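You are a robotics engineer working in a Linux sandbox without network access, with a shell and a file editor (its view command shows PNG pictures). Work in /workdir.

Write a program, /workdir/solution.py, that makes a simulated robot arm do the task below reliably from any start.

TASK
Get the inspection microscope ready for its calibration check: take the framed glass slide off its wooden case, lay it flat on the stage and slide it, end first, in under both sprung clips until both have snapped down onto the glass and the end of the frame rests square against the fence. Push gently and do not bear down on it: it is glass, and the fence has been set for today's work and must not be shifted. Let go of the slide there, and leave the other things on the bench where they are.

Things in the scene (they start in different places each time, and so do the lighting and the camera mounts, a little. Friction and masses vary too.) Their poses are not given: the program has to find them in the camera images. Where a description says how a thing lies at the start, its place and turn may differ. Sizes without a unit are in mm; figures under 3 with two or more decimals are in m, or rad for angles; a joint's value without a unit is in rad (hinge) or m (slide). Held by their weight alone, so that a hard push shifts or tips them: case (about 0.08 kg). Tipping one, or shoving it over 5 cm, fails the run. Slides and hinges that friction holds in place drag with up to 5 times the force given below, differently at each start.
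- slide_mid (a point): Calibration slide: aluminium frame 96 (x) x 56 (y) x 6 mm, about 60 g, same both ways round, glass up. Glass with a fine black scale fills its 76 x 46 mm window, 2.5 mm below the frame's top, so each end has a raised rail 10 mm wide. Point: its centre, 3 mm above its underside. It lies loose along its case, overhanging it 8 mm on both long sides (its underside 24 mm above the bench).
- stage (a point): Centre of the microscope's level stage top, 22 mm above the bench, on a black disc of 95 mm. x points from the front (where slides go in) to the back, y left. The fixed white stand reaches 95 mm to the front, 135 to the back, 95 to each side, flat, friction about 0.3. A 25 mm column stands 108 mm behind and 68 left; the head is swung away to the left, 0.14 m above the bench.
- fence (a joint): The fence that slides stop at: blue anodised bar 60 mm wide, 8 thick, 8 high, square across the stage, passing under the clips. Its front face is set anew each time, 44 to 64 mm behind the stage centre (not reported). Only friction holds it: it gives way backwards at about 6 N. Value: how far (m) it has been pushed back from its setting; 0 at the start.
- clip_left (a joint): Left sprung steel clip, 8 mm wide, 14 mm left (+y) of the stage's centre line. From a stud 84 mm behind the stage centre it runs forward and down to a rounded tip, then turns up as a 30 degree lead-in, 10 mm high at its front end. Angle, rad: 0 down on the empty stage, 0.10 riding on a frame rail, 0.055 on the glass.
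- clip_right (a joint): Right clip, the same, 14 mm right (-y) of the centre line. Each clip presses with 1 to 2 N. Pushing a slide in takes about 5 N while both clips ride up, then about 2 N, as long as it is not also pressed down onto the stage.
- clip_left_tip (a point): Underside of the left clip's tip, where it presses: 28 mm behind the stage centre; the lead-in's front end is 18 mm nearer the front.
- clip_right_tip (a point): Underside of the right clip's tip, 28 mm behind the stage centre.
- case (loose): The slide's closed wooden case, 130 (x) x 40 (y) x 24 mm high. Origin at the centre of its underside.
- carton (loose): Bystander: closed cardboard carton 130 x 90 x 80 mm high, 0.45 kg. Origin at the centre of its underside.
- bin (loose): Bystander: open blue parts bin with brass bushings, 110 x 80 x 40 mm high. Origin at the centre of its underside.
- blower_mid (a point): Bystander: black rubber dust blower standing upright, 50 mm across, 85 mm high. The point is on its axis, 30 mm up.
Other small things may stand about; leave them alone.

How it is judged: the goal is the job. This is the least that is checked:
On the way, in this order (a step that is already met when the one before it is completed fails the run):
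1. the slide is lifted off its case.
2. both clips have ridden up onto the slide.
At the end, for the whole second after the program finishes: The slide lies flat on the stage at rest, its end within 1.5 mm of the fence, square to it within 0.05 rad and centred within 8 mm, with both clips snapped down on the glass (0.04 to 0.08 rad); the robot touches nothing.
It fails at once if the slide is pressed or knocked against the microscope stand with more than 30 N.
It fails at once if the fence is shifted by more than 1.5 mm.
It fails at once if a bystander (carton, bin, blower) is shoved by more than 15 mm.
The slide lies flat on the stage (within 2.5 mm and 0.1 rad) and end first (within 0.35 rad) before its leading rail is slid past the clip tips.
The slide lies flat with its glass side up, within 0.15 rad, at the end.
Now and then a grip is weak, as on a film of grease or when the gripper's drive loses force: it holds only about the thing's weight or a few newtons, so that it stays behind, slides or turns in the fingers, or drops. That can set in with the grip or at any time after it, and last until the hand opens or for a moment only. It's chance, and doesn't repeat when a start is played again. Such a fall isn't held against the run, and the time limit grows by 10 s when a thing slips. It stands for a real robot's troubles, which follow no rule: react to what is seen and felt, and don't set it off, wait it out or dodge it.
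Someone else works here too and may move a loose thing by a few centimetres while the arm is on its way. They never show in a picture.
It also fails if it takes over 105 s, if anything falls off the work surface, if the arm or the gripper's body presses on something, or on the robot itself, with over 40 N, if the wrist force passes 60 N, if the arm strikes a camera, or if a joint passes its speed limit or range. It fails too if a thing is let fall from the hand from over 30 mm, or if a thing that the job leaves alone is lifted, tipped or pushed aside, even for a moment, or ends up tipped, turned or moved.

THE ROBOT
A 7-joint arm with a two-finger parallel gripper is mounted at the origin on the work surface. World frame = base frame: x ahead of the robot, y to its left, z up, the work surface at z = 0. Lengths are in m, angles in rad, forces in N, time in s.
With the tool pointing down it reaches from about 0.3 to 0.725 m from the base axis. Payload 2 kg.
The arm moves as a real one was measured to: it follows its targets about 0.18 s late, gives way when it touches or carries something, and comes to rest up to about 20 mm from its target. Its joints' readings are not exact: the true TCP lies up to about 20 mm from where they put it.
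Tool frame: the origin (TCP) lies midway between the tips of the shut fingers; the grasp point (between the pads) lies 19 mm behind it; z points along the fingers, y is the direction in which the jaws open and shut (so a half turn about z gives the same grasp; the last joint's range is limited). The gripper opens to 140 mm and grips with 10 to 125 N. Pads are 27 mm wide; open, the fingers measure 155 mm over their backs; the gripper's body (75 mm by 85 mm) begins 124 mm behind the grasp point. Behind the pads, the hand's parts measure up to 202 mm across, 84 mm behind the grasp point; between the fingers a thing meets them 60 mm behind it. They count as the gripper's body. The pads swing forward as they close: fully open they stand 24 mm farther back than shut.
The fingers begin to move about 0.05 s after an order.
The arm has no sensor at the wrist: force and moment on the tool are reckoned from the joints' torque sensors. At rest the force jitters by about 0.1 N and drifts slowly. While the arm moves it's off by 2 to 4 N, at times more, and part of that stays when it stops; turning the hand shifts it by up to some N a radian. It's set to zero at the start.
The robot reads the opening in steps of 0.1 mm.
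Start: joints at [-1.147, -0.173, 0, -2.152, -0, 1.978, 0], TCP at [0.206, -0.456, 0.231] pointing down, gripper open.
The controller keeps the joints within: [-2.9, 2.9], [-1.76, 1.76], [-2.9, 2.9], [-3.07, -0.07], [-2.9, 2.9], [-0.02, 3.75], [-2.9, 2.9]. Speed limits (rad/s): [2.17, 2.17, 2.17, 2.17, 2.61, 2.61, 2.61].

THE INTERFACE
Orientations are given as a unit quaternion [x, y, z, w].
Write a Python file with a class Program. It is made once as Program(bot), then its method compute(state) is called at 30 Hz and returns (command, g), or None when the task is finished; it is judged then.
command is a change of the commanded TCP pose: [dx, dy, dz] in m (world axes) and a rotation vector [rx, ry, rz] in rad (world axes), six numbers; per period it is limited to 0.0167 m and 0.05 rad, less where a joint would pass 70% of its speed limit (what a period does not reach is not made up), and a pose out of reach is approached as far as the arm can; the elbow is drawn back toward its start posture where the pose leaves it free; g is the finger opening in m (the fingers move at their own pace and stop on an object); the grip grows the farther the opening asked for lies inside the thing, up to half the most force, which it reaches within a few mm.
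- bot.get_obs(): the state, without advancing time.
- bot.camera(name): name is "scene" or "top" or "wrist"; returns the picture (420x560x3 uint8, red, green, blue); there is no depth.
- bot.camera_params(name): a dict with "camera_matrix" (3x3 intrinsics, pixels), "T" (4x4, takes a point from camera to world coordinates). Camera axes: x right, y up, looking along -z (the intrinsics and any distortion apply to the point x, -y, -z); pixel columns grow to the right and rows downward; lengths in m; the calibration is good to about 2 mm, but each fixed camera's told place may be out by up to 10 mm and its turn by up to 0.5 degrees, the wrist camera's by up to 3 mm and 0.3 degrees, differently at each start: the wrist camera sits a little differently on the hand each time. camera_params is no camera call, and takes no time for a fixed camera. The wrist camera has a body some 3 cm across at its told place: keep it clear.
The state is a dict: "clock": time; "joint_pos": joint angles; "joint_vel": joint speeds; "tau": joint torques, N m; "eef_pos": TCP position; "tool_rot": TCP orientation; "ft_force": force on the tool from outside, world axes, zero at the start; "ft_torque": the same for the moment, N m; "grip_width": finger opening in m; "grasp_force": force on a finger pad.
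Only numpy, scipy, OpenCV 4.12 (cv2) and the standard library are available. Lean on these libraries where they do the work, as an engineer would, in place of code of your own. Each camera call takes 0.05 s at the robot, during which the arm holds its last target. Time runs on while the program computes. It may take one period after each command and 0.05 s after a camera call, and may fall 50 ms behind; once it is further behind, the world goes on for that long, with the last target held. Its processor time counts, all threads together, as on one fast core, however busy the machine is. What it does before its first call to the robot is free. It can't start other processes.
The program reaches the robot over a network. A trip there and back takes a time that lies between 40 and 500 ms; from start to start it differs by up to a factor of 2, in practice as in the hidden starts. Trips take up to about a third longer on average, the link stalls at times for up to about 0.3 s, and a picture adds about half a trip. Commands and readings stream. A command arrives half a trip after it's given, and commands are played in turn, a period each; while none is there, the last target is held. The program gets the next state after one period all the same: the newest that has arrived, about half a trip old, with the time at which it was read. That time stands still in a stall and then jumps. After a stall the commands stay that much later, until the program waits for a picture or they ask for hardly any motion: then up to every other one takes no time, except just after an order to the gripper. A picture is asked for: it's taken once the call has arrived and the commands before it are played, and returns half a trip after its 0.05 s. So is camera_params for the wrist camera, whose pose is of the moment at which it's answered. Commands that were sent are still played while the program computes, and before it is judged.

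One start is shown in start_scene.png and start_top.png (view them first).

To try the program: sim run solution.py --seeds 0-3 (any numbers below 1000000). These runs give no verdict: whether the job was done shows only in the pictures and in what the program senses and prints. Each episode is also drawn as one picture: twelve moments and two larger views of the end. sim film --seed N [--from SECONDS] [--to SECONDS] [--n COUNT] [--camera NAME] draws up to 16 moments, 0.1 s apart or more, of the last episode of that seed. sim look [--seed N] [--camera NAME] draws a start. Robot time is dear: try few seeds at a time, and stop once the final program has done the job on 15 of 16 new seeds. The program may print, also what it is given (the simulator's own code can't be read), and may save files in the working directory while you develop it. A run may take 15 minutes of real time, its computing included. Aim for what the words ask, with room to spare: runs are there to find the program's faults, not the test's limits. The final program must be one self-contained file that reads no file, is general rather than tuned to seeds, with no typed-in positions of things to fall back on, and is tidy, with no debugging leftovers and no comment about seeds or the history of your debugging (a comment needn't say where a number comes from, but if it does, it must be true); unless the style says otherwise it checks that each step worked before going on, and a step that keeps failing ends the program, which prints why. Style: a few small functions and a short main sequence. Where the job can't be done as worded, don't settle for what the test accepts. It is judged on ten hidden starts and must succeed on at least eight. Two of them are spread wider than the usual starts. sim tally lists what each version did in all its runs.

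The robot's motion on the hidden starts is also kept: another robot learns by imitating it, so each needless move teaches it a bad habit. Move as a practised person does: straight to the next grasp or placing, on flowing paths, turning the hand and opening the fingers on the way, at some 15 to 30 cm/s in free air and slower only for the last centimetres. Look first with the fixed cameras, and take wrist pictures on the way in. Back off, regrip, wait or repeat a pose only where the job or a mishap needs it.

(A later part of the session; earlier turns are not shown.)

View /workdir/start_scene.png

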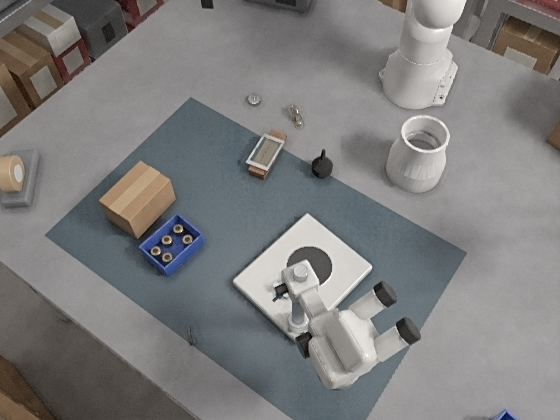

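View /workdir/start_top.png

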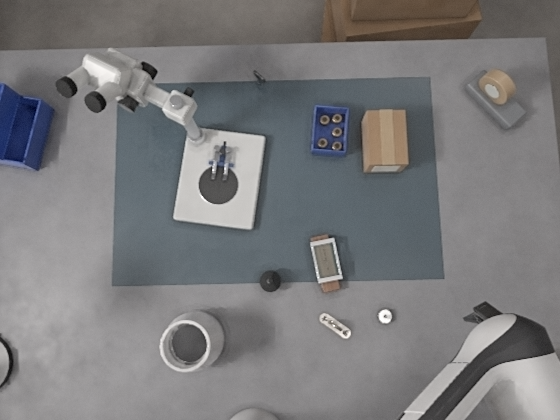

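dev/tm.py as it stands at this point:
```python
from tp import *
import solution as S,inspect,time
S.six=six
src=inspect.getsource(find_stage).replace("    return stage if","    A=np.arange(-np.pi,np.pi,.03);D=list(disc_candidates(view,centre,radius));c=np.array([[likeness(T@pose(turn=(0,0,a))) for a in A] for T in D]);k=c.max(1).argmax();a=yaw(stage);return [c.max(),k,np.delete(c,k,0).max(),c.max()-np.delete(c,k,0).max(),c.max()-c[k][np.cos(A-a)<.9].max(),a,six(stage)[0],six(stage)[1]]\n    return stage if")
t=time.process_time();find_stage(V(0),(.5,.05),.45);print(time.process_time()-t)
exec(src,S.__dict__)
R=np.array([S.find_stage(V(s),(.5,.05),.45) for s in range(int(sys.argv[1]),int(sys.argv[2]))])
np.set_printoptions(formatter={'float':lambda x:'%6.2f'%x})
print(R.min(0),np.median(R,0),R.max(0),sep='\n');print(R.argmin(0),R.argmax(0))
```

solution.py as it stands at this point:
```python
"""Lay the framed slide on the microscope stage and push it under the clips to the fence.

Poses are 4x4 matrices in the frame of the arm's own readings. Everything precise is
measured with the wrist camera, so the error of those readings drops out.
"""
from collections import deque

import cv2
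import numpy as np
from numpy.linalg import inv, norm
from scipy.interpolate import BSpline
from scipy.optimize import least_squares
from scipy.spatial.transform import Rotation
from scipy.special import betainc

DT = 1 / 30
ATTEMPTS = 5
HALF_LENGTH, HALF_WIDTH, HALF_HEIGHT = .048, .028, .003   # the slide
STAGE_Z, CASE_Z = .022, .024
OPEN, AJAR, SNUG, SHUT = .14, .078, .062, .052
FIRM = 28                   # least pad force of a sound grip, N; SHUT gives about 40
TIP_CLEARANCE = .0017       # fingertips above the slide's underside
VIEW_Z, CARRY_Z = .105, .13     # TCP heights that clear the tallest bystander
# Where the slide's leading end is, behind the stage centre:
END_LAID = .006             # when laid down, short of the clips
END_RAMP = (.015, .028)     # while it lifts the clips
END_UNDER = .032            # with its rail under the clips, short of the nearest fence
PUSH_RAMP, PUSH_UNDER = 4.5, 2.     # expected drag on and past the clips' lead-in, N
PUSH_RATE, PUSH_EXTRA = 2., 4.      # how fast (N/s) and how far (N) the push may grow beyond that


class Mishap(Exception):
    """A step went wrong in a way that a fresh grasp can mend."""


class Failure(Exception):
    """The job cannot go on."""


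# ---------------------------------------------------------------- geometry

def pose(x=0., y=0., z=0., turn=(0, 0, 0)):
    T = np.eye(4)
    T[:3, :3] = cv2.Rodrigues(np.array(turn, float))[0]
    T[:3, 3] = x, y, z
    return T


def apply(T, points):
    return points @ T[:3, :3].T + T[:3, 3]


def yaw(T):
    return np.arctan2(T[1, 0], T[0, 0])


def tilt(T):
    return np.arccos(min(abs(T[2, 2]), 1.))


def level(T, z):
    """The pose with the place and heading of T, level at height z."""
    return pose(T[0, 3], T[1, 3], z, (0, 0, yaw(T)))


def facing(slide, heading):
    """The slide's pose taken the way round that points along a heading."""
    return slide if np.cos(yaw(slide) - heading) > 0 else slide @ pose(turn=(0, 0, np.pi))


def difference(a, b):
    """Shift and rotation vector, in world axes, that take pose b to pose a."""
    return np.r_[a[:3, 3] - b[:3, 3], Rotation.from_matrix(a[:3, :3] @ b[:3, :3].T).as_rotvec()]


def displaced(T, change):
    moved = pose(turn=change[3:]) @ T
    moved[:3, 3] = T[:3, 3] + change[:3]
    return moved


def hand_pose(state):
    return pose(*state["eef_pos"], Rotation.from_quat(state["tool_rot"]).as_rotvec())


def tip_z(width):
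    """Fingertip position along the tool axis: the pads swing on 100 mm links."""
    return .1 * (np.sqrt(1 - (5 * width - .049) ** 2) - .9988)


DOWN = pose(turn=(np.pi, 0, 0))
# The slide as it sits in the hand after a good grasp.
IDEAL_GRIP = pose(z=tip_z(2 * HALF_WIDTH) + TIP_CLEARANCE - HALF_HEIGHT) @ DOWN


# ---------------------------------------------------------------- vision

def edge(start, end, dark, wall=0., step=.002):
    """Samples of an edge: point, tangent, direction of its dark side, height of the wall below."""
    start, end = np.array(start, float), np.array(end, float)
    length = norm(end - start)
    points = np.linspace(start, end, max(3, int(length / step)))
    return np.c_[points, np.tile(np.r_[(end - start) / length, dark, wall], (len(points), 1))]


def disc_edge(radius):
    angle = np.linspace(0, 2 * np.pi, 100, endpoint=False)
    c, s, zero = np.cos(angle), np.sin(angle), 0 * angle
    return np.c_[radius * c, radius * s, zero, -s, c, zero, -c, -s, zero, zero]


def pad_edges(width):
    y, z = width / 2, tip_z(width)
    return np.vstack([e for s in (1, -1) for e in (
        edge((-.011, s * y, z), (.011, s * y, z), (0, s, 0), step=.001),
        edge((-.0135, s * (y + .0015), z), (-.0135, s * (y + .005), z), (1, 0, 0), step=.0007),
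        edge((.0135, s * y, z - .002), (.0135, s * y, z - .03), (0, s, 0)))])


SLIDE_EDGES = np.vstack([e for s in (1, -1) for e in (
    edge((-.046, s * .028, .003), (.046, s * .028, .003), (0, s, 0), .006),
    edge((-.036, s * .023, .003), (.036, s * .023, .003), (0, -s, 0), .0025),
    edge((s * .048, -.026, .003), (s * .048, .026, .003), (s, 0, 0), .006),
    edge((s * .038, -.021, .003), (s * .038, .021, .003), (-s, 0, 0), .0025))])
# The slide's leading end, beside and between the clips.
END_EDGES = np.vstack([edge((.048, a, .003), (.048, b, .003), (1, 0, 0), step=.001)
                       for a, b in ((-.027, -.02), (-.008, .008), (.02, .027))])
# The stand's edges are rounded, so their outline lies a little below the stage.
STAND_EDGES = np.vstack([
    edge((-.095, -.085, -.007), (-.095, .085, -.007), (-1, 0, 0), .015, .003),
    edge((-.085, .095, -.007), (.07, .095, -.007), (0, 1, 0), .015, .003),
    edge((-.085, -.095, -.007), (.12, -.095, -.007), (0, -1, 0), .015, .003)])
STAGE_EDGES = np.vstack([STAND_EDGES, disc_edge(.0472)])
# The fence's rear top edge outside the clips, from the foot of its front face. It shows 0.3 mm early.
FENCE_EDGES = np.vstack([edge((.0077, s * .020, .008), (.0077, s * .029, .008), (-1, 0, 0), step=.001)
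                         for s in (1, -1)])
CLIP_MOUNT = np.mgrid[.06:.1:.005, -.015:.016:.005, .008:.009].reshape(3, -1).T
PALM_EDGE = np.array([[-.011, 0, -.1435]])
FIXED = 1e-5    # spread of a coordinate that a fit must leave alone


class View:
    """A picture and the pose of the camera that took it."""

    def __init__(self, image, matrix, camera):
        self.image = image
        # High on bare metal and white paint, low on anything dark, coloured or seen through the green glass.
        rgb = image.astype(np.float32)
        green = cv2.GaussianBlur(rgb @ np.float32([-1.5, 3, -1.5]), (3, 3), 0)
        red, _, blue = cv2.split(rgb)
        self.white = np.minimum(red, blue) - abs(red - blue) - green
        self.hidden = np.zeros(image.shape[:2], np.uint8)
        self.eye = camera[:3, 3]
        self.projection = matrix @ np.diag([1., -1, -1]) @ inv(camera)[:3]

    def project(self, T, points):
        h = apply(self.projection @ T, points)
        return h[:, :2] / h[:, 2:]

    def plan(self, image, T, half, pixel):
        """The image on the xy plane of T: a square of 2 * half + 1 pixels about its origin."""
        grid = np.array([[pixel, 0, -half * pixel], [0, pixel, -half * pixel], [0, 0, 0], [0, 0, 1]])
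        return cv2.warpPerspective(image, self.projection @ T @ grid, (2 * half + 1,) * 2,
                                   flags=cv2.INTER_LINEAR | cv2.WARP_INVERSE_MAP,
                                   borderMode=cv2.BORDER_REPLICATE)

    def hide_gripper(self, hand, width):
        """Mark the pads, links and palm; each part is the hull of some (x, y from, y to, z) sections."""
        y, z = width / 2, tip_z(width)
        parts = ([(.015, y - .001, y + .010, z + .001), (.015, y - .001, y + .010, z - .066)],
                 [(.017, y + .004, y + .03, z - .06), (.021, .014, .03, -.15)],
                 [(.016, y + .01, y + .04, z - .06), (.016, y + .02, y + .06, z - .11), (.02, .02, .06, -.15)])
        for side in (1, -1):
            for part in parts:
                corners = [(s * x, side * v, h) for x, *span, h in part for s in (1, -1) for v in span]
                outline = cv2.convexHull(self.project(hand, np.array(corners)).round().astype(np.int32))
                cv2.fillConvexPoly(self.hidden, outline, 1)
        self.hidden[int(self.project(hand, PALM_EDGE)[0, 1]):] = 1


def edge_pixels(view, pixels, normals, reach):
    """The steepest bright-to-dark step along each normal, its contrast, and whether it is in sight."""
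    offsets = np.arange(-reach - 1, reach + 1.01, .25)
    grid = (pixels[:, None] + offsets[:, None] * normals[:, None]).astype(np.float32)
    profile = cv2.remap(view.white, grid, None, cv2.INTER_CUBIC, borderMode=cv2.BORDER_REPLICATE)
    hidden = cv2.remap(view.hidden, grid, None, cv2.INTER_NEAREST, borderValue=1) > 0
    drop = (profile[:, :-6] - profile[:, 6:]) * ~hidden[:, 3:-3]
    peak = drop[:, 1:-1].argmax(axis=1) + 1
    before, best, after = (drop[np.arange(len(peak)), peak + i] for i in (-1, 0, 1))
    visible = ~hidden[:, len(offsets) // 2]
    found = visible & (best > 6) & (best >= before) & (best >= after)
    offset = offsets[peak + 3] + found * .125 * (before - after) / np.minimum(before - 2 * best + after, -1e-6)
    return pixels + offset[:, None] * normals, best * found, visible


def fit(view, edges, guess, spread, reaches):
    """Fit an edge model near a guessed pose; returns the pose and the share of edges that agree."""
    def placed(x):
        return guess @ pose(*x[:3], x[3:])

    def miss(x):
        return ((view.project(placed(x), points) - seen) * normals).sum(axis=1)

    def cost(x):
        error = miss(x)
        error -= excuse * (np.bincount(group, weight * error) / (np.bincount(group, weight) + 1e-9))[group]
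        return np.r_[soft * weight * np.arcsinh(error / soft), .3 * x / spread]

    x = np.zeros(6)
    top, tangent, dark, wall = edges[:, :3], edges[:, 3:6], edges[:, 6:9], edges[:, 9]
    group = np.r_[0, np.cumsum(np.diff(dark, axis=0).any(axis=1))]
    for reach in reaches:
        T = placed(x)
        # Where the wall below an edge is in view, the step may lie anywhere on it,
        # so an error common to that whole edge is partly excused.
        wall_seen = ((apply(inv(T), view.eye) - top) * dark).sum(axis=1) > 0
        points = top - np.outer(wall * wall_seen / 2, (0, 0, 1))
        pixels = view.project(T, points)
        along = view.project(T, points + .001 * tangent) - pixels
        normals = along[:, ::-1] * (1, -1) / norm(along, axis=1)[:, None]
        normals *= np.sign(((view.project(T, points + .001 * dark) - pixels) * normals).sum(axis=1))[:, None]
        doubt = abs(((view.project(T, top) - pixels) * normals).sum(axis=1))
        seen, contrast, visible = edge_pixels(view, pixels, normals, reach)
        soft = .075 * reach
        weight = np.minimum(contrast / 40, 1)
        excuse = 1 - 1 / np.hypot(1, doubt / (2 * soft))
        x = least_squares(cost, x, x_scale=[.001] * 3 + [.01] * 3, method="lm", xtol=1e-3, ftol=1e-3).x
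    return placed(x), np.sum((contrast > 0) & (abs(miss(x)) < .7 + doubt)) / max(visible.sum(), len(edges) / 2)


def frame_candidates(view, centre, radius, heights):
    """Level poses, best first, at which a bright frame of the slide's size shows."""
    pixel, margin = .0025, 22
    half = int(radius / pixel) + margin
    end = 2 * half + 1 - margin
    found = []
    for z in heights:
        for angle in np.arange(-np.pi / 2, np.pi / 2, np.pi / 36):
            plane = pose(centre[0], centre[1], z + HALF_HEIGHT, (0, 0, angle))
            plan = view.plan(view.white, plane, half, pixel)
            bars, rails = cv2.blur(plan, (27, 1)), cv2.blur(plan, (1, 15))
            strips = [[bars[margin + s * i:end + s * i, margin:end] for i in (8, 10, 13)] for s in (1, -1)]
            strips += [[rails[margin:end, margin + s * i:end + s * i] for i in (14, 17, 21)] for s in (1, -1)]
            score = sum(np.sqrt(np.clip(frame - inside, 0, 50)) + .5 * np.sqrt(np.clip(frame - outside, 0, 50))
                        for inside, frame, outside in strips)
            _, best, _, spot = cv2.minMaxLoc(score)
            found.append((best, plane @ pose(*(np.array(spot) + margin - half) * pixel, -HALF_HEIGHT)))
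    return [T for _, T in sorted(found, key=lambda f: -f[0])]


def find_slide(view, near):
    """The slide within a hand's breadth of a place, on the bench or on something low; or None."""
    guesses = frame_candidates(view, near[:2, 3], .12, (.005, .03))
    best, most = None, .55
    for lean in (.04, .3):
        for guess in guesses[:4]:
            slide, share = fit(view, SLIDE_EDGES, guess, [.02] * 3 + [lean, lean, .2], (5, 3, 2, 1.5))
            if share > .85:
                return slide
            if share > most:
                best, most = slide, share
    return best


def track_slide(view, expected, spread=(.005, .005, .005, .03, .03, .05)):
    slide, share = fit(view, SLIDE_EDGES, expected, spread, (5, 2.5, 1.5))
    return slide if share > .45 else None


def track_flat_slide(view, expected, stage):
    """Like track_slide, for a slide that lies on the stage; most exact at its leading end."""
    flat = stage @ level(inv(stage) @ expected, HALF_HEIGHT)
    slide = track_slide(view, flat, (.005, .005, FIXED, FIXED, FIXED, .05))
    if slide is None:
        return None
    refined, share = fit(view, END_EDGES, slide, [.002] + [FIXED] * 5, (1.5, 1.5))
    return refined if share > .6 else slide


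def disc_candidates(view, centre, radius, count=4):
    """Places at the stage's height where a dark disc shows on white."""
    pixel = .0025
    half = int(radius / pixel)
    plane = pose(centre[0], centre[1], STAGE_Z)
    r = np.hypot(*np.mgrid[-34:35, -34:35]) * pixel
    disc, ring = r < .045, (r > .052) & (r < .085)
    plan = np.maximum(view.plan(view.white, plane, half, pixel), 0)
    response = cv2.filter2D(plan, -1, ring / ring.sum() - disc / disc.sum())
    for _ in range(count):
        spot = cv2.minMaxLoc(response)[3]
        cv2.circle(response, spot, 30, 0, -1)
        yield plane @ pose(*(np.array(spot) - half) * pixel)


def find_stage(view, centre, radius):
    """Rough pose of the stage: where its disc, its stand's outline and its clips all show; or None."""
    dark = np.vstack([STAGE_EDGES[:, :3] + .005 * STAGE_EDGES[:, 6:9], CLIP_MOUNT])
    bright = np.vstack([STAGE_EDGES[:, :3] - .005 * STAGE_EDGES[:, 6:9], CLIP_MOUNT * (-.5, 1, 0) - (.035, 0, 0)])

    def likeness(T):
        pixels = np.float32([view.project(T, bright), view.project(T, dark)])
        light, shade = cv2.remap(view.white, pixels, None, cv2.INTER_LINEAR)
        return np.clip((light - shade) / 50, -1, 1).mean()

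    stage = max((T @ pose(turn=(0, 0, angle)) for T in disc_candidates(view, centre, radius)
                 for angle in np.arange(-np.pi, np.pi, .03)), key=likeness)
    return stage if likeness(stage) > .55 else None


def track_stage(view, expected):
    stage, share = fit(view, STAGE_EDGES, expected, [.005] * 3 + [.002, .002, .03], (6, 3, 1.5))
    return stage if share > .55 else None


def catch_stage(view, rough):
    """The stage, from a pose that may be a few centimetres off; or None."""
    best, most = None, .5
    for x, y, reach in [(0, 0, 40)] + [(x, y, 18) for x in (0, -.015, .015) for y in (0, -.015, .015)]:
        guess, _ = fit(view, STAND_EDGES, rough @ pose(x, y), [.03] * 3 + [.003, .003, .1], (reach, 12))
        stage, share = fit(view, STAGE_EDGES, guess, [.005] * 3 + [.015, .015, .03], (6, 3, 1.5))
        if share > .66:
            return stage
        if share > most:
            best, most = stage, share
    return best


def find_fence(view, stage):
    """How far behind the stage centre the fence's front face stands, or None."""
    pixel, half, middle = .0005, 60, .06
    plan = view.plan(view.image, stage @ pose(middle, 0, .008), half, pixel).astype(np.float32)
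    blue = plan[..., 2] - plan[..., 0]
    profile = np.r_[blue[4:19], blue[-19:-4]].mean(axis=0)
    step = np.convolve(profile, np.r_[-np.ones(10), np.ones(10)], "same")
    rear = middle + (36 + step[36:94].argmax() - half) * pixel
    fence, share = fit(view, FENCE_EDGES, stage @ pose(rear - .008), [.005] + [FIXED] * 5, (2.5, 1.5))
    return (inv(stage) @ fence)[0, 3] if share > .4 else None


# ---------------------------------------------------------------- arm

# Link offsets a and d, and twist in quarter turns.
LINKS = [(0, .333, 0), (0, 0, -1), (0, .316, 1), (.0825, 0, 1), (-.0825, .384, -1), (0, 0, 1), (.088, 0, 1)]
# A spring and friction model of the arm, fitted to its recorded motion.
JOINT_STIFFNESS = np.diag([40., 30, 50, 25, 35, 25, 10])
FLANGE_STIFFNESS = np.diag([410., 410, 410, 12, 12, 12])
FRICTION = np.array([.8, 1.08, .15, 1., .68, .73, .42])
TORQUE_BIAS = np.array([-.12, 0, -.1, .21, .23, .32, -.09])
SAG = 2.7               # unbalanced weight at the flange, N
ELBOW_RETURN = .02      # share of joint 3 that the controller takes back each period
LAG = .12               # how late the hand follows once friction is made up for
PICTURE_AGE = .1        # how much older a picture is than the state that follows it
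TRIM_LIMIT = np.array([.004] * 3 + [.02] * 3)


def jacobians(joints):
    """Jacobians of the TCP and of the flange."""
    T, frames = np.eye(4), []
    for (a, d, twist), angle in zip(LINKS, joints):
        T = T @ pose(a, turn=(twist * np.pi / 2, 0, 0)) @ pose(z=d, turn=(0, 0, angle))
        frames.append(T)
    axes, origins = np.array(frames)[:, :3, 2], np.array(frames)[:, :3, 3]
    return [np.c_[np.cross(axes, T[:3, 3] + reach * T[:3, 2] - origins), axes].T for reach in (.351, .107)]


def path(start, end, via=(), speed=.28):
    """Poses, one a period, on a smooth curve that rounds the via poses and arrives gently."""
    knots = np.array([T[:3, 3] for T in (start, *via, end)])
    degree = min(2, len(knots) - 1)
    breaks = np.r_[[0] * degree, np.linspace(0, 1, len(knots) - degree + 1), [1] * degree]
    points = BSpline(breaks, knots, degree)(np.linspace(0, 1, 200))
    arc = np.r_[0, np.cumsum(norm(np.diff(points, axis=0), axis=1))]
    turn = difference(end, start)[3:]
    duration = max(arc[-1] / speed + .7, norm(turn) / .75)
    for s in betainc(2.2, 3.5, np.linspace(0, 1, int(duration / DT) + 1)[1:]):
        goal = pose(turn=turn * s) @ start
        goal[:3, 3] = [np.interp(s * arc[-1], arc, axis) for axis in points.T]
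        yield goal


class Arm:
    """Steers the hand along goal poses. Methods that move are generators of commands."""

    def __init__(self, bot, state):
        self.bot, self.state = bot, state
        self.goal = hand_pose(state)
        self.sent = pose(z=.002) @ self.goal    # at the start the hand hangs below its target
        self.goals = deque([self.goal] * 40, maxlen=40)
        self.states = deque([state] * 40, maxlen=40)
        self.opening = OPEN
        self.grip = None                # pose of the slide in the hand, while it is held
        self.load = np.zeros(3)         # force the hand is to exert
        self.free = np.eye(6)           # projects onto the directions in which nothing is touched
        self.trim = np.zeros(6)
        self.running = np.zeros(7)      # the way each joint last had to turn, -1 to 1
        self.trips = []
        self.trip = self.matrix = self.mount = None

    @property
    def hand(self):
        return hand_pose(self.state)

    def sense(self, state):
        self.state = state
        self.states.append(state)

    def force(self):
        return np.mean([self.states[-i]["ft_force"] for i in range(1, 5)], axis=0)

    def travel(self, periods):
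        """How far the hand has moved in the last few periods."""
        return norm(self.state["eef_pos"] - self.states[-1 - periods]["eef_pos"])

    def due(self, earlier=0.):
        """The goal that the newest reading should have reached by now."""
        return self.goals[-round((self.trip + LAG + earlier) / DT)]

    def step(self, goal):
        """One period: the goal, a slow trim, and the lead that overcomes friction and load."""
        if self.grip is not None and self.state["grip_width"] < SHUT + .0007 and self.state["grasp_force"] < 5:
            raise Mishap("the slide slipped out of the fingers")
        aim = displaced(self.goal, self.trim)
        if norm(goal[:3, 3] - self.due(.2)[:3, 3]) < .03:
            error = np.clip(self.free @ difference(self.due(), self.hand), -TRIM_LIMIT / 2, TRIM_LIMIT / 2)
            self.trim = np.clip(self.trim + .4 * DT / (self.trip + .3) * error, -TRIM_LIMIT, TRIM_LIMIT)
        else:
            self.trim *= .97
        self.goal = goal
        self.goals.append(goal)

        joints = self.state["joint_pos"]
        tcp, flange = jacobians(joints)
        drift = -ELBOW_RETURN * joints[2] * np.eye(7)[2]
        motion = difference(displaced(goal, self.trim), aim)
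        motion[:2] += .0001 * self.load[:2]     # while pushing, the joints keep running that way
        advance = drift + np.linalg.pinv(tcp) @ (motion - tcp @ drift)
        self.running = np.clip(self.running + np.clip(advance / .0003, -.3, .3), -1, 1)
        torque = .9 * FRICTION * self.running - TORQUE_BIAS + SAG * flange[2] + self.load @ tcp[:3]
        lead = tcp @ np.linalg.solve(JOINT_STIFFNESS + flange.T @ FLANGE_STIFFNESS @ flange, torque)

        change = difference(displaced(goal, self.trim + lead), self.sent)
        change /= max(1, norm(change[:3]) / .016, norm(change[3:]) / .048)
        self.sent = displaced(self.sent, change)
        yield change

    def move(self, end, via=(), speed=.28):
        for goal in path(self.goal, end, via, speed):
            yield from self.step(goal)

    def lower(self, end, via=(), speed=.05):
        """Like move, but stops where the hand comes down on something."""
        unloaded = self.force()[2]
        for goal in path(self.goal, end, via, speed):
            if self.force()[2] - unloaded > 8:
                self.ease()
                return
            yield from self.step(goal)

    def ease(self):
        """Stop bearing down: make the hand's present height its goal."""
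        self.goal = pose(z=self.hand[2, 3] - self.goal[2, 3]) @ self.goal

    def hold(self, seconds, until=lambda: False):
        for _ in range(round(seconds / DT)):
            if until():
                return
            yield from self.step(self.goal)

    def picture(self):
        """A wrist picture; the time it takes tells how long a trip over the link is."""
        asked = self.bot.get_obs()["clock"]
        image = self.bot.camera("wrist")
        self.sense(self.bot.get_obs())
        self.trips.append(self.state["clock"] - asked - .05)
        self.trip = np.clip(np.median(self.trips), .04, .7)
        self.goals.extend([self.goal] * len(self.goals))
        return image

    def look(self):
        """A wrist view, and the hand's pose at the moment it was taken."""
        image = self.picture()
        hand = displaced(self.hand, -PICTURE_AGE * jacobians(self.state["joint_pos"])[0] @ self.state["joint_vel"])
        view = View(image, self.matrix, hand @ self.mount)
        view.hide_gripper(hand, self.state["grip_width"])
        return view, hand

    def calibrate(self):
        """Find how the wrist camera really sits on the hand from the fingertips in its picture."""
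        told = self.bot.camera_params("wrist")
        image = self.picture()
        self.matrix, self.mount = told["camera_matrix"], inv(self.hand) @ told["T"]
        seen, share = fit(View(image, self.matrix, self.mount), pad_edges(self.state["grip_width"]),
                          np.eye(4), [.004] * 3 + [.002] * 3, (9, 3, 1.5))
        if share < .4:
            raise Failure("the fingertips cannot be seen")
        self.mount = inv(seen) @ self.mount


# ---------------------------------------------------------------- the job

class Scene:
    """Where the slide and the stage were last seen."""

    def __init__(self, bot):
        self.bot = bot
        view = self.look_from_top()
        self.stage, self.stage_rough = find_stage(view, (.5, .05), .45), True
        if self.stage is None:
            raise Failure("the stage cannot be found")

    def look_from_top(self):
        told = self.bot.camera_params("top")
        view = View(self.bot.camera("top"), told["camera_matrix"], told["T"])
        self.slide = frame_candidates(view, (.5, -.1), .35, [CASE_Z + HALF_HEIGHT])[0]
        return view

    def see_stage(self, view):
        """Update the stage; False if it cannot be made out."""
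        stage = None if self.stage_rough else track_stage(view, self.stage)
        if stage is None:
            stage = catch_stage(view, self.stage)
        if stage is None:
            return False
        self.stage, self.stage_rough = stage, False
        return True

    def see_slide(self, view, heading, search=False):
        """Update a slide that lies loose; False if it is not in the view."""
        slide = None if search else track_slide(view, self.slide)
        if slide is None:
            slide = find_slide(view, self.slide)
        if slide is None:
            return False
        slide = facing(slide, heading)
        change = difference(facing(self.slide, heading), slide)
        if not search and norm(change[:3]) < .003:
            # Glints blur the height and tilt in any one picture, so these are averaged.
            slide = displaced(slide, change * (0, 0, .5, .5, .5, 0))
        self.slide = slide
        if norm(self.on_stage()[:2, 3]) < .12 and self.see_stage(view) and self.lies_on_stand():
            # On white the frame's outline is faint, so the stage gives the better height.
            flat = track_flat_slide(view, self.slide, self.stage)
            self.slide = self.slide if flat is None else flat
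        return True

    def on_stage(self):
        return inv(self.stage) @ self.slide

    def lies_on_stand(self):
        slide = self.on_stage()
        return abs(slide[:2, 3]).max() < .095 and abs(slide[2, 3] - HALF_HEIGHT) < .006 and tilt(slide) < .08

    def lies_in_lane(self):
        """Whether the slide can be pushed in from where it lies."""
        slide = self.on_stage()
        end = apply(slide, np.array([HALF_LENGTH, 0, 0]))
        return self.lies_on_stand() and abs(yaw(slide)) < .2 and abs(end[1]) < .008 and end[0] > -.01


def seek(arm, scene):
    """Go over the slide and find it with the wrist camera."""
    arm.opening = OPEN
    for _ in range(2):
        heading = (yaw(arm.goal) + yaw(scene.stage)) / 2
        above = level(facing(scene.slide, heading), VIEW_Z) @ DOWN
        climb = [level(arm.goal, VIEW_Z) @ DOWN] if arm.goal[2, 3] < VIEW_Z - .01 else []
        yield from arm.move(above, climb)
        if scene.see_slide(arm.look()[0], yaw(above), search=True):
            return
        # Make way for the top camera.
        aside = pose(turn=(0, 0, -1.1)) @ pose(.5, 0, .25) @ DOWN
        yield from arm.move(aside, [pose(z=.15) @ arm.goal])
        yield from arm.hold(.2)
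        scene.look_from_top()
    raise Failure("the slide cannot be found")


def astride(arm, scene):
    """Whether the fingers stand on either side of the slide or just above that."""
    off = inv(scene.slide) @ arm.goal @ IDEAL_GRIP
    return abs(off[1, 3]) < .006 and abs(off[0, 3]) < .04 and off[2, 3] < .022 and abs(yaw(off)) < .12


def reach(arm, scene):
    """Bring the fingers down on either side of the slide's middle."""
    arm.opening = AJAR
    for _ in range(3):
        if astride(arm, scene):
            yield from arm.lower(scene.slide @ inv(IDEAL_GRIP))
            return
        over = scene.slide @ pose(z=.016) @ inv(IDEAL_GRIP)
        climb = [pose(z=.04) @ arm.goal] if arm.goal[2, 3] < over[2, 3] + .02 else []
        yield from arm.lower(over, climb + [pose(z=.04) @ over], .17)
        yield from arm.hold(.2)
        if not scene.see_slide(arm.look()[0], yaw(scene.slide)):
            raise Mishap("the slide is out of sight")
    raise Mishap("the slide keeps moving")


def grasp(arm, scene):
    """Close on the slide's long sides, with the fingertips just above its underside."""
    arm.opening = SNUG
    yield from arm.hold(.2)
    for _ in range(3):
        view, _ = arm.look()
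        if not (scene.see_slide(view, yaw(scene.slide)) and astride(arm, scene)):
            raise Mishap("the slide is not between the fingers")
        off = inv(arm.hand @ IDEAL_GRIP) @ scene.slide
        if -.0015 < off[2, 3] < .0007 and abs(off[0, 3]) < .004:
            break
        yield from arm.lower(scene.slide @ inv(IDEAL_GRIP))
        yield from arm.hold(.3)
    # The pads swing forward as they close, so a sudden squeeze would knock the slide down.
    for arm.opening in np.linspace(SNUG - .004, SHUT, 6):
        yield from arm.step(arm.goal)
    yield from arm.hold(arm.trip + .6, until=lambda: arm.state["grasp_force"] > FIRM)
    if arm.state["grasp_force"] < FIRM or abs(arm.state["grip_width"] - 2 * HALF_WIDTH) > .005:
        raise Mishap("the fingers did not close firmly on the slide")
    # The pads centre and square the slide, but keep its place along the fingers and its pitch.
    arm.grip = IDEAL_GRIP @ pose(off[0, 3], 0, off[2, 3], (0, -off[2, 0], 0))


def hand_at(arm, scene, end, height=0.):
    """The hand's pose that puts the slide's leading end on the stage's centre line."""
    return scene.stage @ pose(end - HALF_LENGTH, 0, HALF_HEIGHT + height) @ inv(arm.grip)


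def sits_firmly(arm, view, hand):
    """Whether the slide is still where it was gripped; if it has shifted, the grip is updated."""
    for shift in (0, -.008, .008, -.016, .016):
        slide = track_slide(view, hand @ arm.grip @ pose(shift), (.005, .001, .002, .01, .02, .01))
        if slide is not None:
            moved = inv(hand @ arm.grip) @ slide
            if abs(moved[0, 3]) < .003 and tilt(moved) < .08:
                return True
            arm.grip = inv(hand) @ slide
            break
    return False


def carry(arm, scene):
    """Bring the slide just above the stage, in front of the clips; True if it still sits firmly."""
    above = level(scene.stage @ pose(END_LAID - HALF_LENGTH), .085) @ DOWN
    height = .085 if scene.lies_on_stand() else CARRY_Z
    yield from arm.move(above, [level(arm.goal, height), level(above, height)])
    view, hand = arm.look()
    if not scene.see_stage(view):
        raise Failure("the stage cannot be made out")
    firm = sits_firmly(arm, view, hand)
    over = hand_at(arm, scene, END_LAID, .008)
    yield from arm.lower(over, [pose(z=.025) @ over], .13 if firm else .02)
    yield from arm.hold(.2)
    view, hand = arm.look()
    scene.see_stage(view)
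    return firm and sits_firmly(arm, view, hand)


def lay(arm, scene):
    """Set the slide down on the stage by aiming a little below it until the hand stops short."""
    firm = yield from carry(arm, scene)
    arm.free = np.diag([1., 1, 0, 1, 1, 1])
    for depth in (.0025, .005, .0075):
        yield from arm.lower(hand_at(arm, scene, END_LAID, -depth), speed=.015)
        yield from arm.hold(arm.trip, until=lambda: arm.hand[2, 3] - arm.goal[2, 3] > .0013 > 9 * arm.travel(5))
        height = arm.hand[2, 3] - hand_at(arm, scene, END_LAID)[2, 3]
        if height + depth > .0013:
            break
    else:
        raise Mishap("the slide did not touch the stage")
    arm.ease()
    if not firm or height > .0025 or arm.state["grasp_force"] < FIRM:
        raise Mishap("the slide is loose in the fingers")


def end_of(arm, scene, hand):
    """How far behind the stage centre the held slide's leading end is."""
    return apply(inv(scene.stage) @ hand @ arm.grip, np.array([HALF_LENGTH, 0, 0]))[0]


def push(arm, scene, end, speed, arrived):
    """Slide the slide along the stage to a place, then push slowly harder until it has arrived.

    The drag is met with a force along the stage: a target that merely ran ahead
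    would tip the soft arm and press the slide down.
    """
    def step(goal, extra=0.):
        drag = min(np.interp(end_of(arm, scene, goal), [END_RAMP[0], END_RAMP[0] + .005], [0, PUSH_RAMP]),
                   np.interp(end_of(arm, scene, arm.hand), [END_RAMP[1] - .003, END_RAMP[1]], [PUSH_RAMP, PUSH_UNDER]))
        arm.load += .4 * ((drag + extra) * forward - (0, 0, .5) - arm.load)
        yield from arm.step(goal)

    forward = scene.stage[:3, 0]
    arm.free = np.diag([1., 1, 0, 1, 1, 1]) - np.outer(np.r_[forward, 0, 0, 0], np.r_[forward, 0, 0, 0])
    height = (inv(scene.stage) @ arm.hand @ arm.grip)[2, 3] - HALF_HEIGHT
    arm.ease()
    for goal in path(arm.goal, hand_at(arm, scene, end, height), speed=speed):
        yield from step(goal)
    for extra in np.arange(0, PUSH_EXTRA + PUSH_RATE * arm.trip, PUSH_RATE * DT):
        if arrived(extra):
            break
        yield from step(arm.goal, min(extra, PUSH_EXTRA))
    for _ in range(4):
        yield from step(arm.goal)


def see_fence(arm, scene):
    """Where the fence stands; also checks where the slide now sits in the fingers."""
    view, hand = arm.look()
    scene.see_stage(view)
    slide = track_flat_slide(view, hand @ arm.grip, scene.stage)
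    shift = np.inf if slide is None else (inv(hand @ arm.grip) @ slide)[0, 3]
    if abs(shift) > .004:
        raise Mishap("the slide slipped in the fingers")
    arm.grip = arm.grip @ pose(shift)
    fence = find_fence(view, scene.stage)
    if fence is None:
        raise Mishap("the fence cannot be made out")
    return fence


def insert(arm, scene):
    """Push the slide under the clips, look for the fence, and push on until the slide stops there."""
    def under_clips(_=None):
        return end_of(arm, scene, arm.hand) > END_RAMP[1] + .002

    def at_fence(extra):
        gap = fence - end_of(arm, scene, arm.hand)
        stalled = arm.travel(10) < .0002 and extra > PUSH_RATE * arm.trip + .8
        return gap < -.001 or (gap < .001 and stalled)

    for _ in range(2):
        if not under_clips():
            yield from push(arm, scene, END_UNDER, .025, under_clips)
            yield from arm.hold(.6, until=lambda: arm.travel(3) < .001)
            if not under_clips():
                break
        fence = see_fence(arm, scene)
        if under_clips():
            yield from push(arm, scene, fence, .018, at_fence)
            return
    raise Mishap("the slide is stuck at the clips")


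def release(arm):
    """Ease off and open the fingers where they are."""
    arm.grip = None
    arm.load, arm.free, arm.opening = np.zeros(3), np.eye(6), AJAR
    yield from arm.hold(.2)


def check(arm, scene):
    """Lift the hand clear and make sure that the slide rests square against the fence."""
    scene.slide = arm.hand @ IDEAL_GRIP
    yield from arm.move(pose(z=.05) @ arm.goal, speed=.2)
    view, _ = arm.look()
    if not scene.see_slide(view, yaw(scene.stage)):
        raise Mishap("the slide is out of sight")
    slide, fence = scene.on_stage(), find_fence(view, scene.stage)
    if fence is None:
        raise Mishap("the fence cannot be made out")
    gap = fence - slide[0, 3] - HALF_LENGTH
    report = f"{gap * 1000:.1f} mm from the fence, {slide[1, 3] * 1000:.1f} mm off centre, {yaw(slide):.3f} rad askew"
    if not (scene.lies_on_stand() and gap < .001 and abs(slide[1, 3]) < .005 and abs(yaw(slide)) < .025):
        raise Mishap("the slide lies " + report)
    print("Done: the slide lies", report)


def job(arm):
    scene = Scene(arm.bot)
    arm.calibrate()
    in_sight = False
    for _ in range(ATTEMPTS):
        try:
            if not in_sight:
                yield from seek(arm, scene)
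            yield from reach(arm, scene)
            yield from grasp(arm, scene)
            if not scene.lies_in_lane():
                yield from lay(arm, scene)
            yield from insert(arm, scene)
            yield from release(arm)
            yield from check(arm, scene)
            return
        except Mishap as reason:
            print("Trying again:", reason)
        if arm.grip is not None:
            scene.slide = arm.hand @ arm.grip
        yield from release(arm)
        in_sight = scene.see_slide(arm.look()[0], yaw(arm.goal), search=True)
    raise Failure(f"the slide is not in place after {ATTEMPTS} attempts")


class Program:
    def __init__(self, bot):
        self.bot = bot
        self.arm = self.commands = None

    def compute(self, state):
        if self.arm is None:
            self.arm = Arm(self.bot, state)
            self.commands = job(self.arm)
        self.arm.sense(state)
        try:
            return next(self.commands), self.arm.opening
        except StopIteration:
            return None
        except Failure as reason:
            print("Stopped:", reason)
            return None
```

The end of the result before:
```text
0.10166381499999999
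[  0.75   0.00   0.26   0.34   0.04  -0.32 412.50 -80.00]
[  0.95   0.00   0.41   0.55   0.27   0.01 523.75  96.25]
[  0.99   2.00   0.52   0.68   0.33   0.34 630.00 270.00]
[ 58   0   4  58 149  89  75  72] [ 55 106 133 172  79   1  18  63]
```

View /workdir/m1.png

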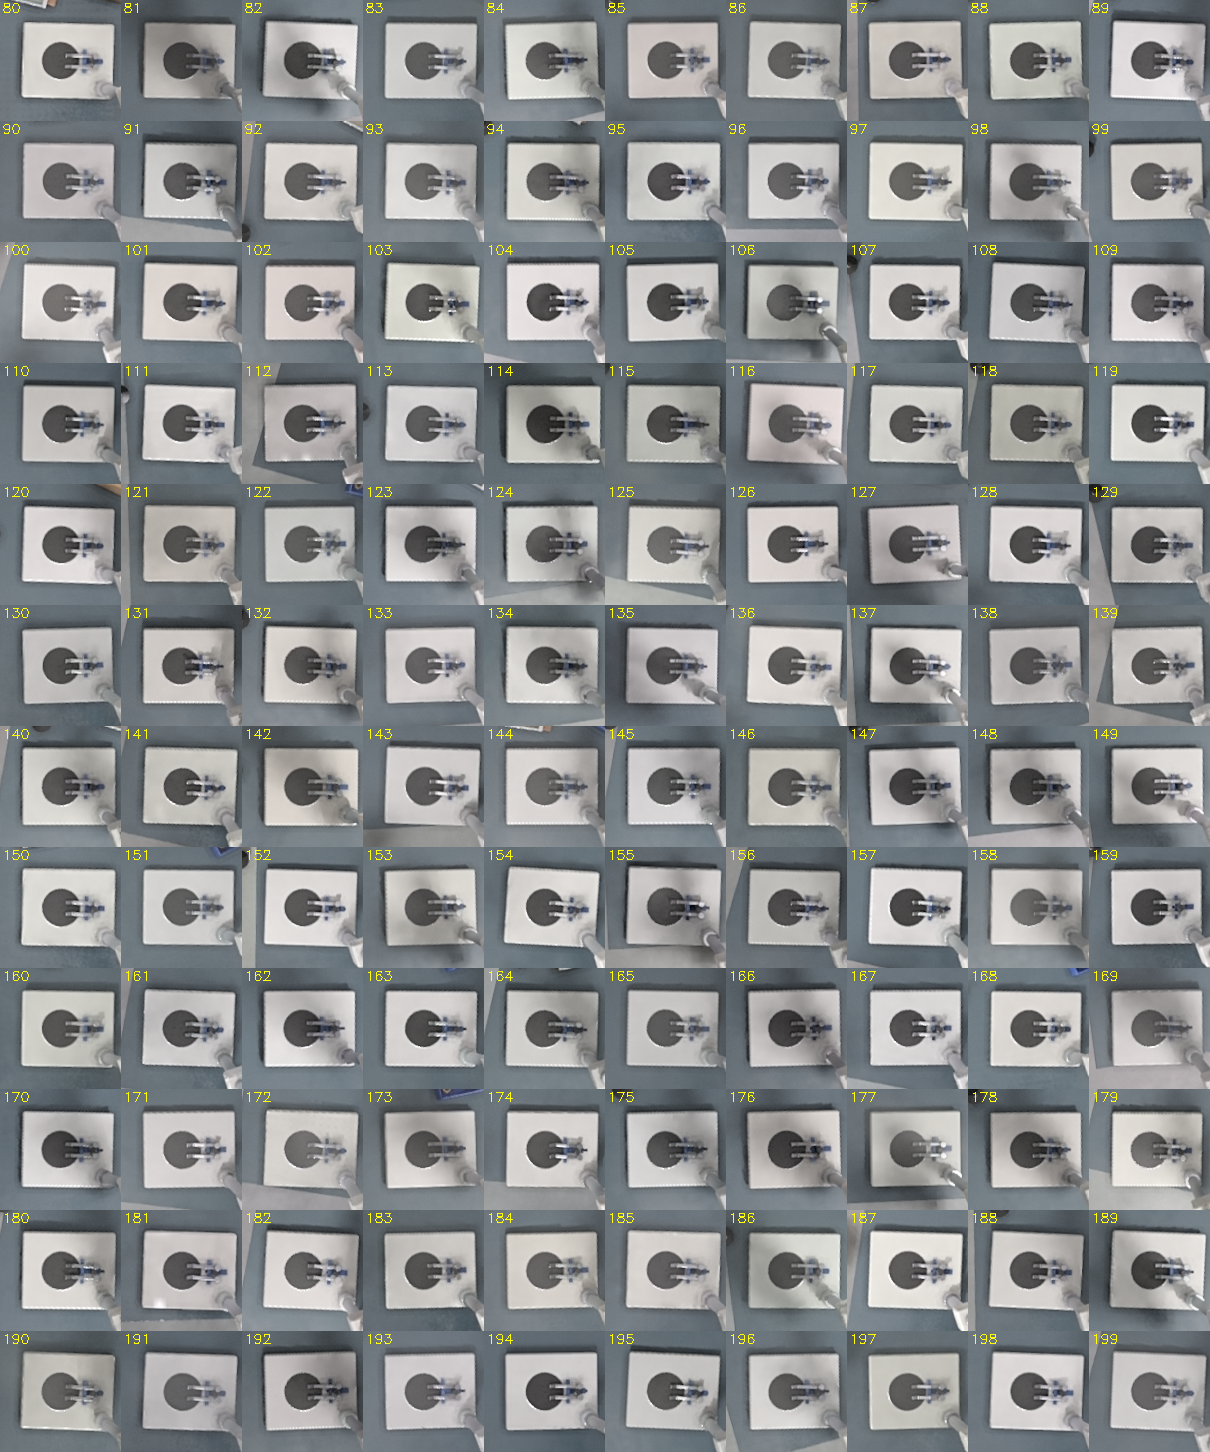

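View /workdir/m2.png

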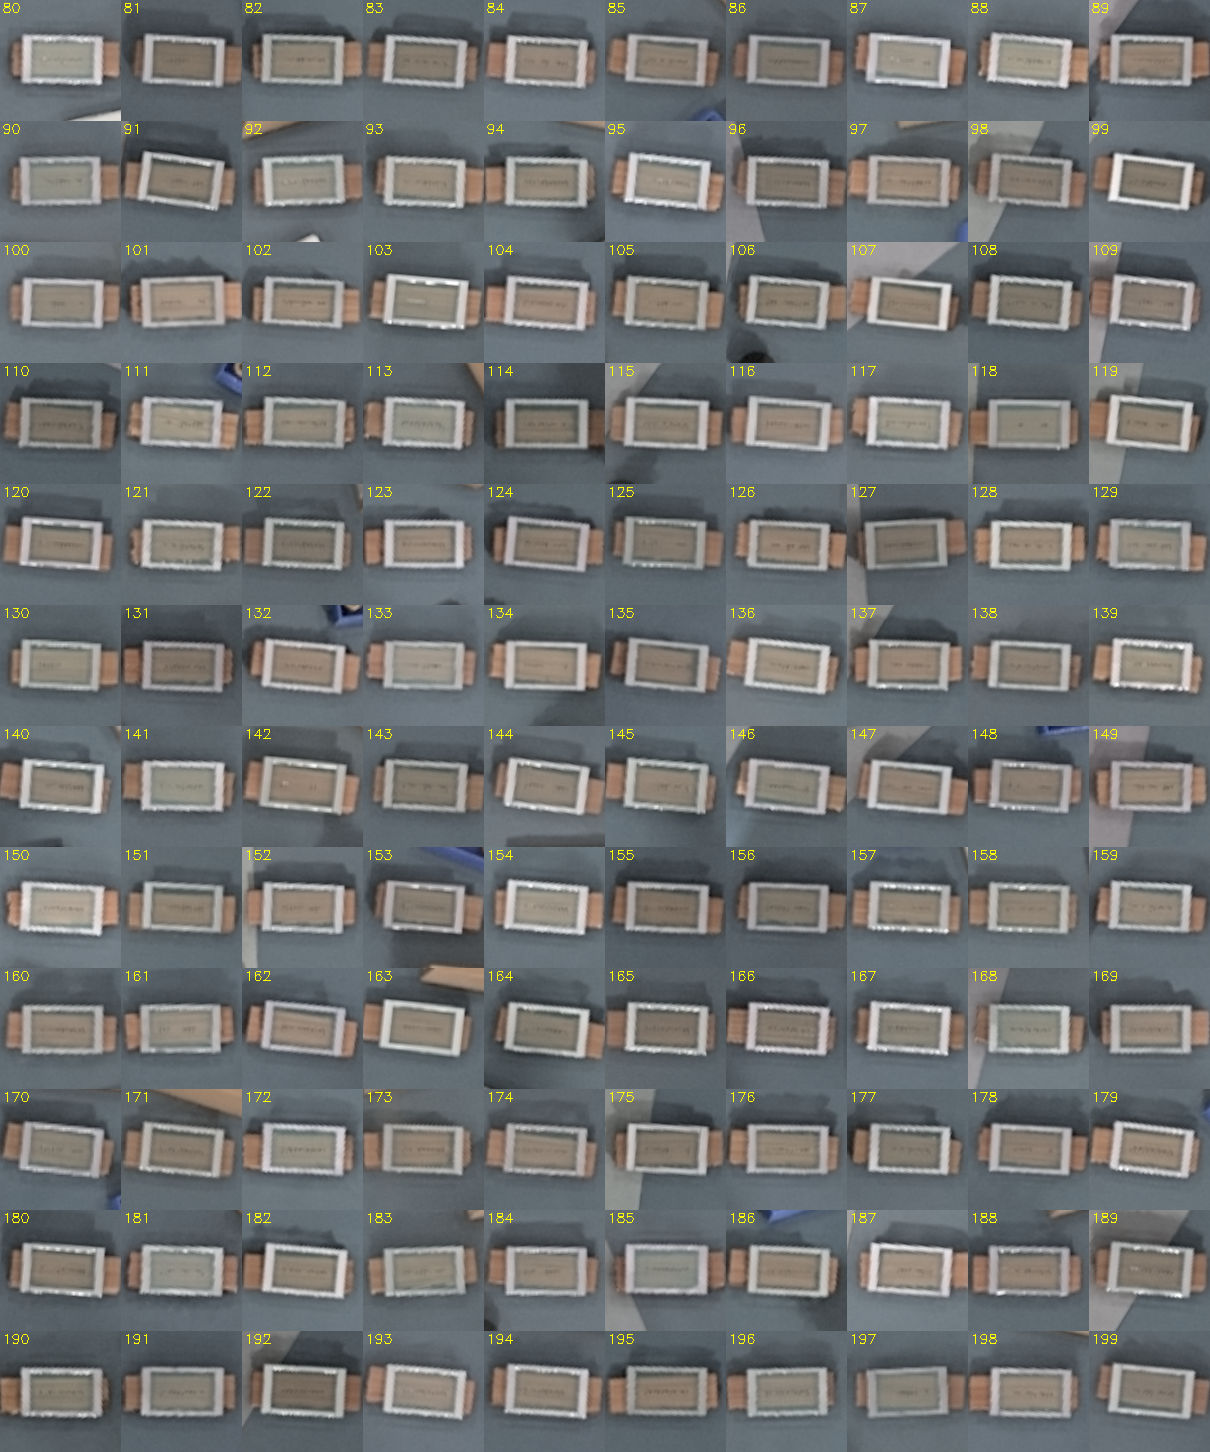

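```bash
cd /workdir && python3 - <<'E'
s=open('solution.py').read()
def r(a,b):
    global s
    assert s.count(a)==1,a
    s=s.replace(a,b)
r("""    dark = np.vstack([STAGE_EDGES[:, :3] + .005 * STAGE_EDGES[:, 6:9], CLIP_MOUNT])
    bright = np.vstack([STAGE_EDGES[:, :3] - .005 * STAGE_EDGES[:, 6:9], CLIP_MOUNT * (-.5, 1, 0) - (.035, 0, 0)])

    def likeness(T):
        pixels = np.float32([view.project(T, bright), view.project(T, dark)])
""","""    edges = np.vstack([STAGE_EDGES, BACK_EDGES])

    def likeness(T):
        pixels = np.float32([view.project(T, edges[:, :3] + s * edges[:, 6:9]) for s in (-.005, .005)])
""")
r("""CLIP_MOUNT = np.mgrid[.06:.1:.005, -.015:.016:.005, .008:.009].reshape(3, -1).T
""","")
r("""STAGE_EDGES = np.vstack([STAND_EDGES, disc_edge(.0472)])
""","""STAGE_EDGES = np.vstack([STAND_EDGES, disc_edge(.0472)])
# What tells the back from the front: the stand's far edge and the dark flanks of the clips' mount.
BACK_EDGES = np.vstack([edge((.135, -.085, -.007), (.135, .04, -.007), (1, 0, 0))] +
                       [edge((.055, s * .025, .008), (.09, s * .025, .008), (0, -s * 2.5, 0)) for s in (1, -1)])
""")
r("count=4","count=6")
open('solution.py','w').write(s)
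E
python3 dev/tm.py 0 200; sed -i 's/ +$/)#/' /dev/null; cp solution.py dev/keep.py; python3 - <<'E'
s=open('/workdir/solution.py').read()
i=s.index('# What tells the back');j=s.index("# The fence's rear")
s=s[:i]+"BACK_EDGE = edge((.135, -.085, -.007), (.135, .04, -.007), (1, 0, 0), step=.001)\n"+s[j:]
s=s.replace("BACK_EDGES","BACK_EDGE").replace("where its disc, its stand's outline and its clips all show","where both its disc and its stand's outline show")
open('/workdir/solution.py','w').write(s)
E
python3 dev/tm.py 0 200
```

```text
0.2023850789999999
[  0.76   0.00   0.20   0.42   0.20  -0.32 412.50 -80.00]
[  0.95   0.00   0.36   0.59   0.39  -0.02 523.75  96.25]
[  0.98   2.00   0.41   0.76   0.45   0.34 630.00 270.00]
[114   0 174  58 114  52  75  72] [ 51 106  83 174 174 142  18  63]
0.2131588769999999
[  0.76   0.00   0.23   0.27   0.26  -0.29 412.50 -80.00]
[  0.98   0.00   0.50   0.47   0.46   0.01 523.75  96.25]
[  0.99   2.00   0.55   0.74   0.52   0.37 630.00 270.00]
[114   0  29 114 114   0  75  72] [ 38 106  84  29 169 116  18  63]
sed: couldn't edit /dev/null: not a regular file
```

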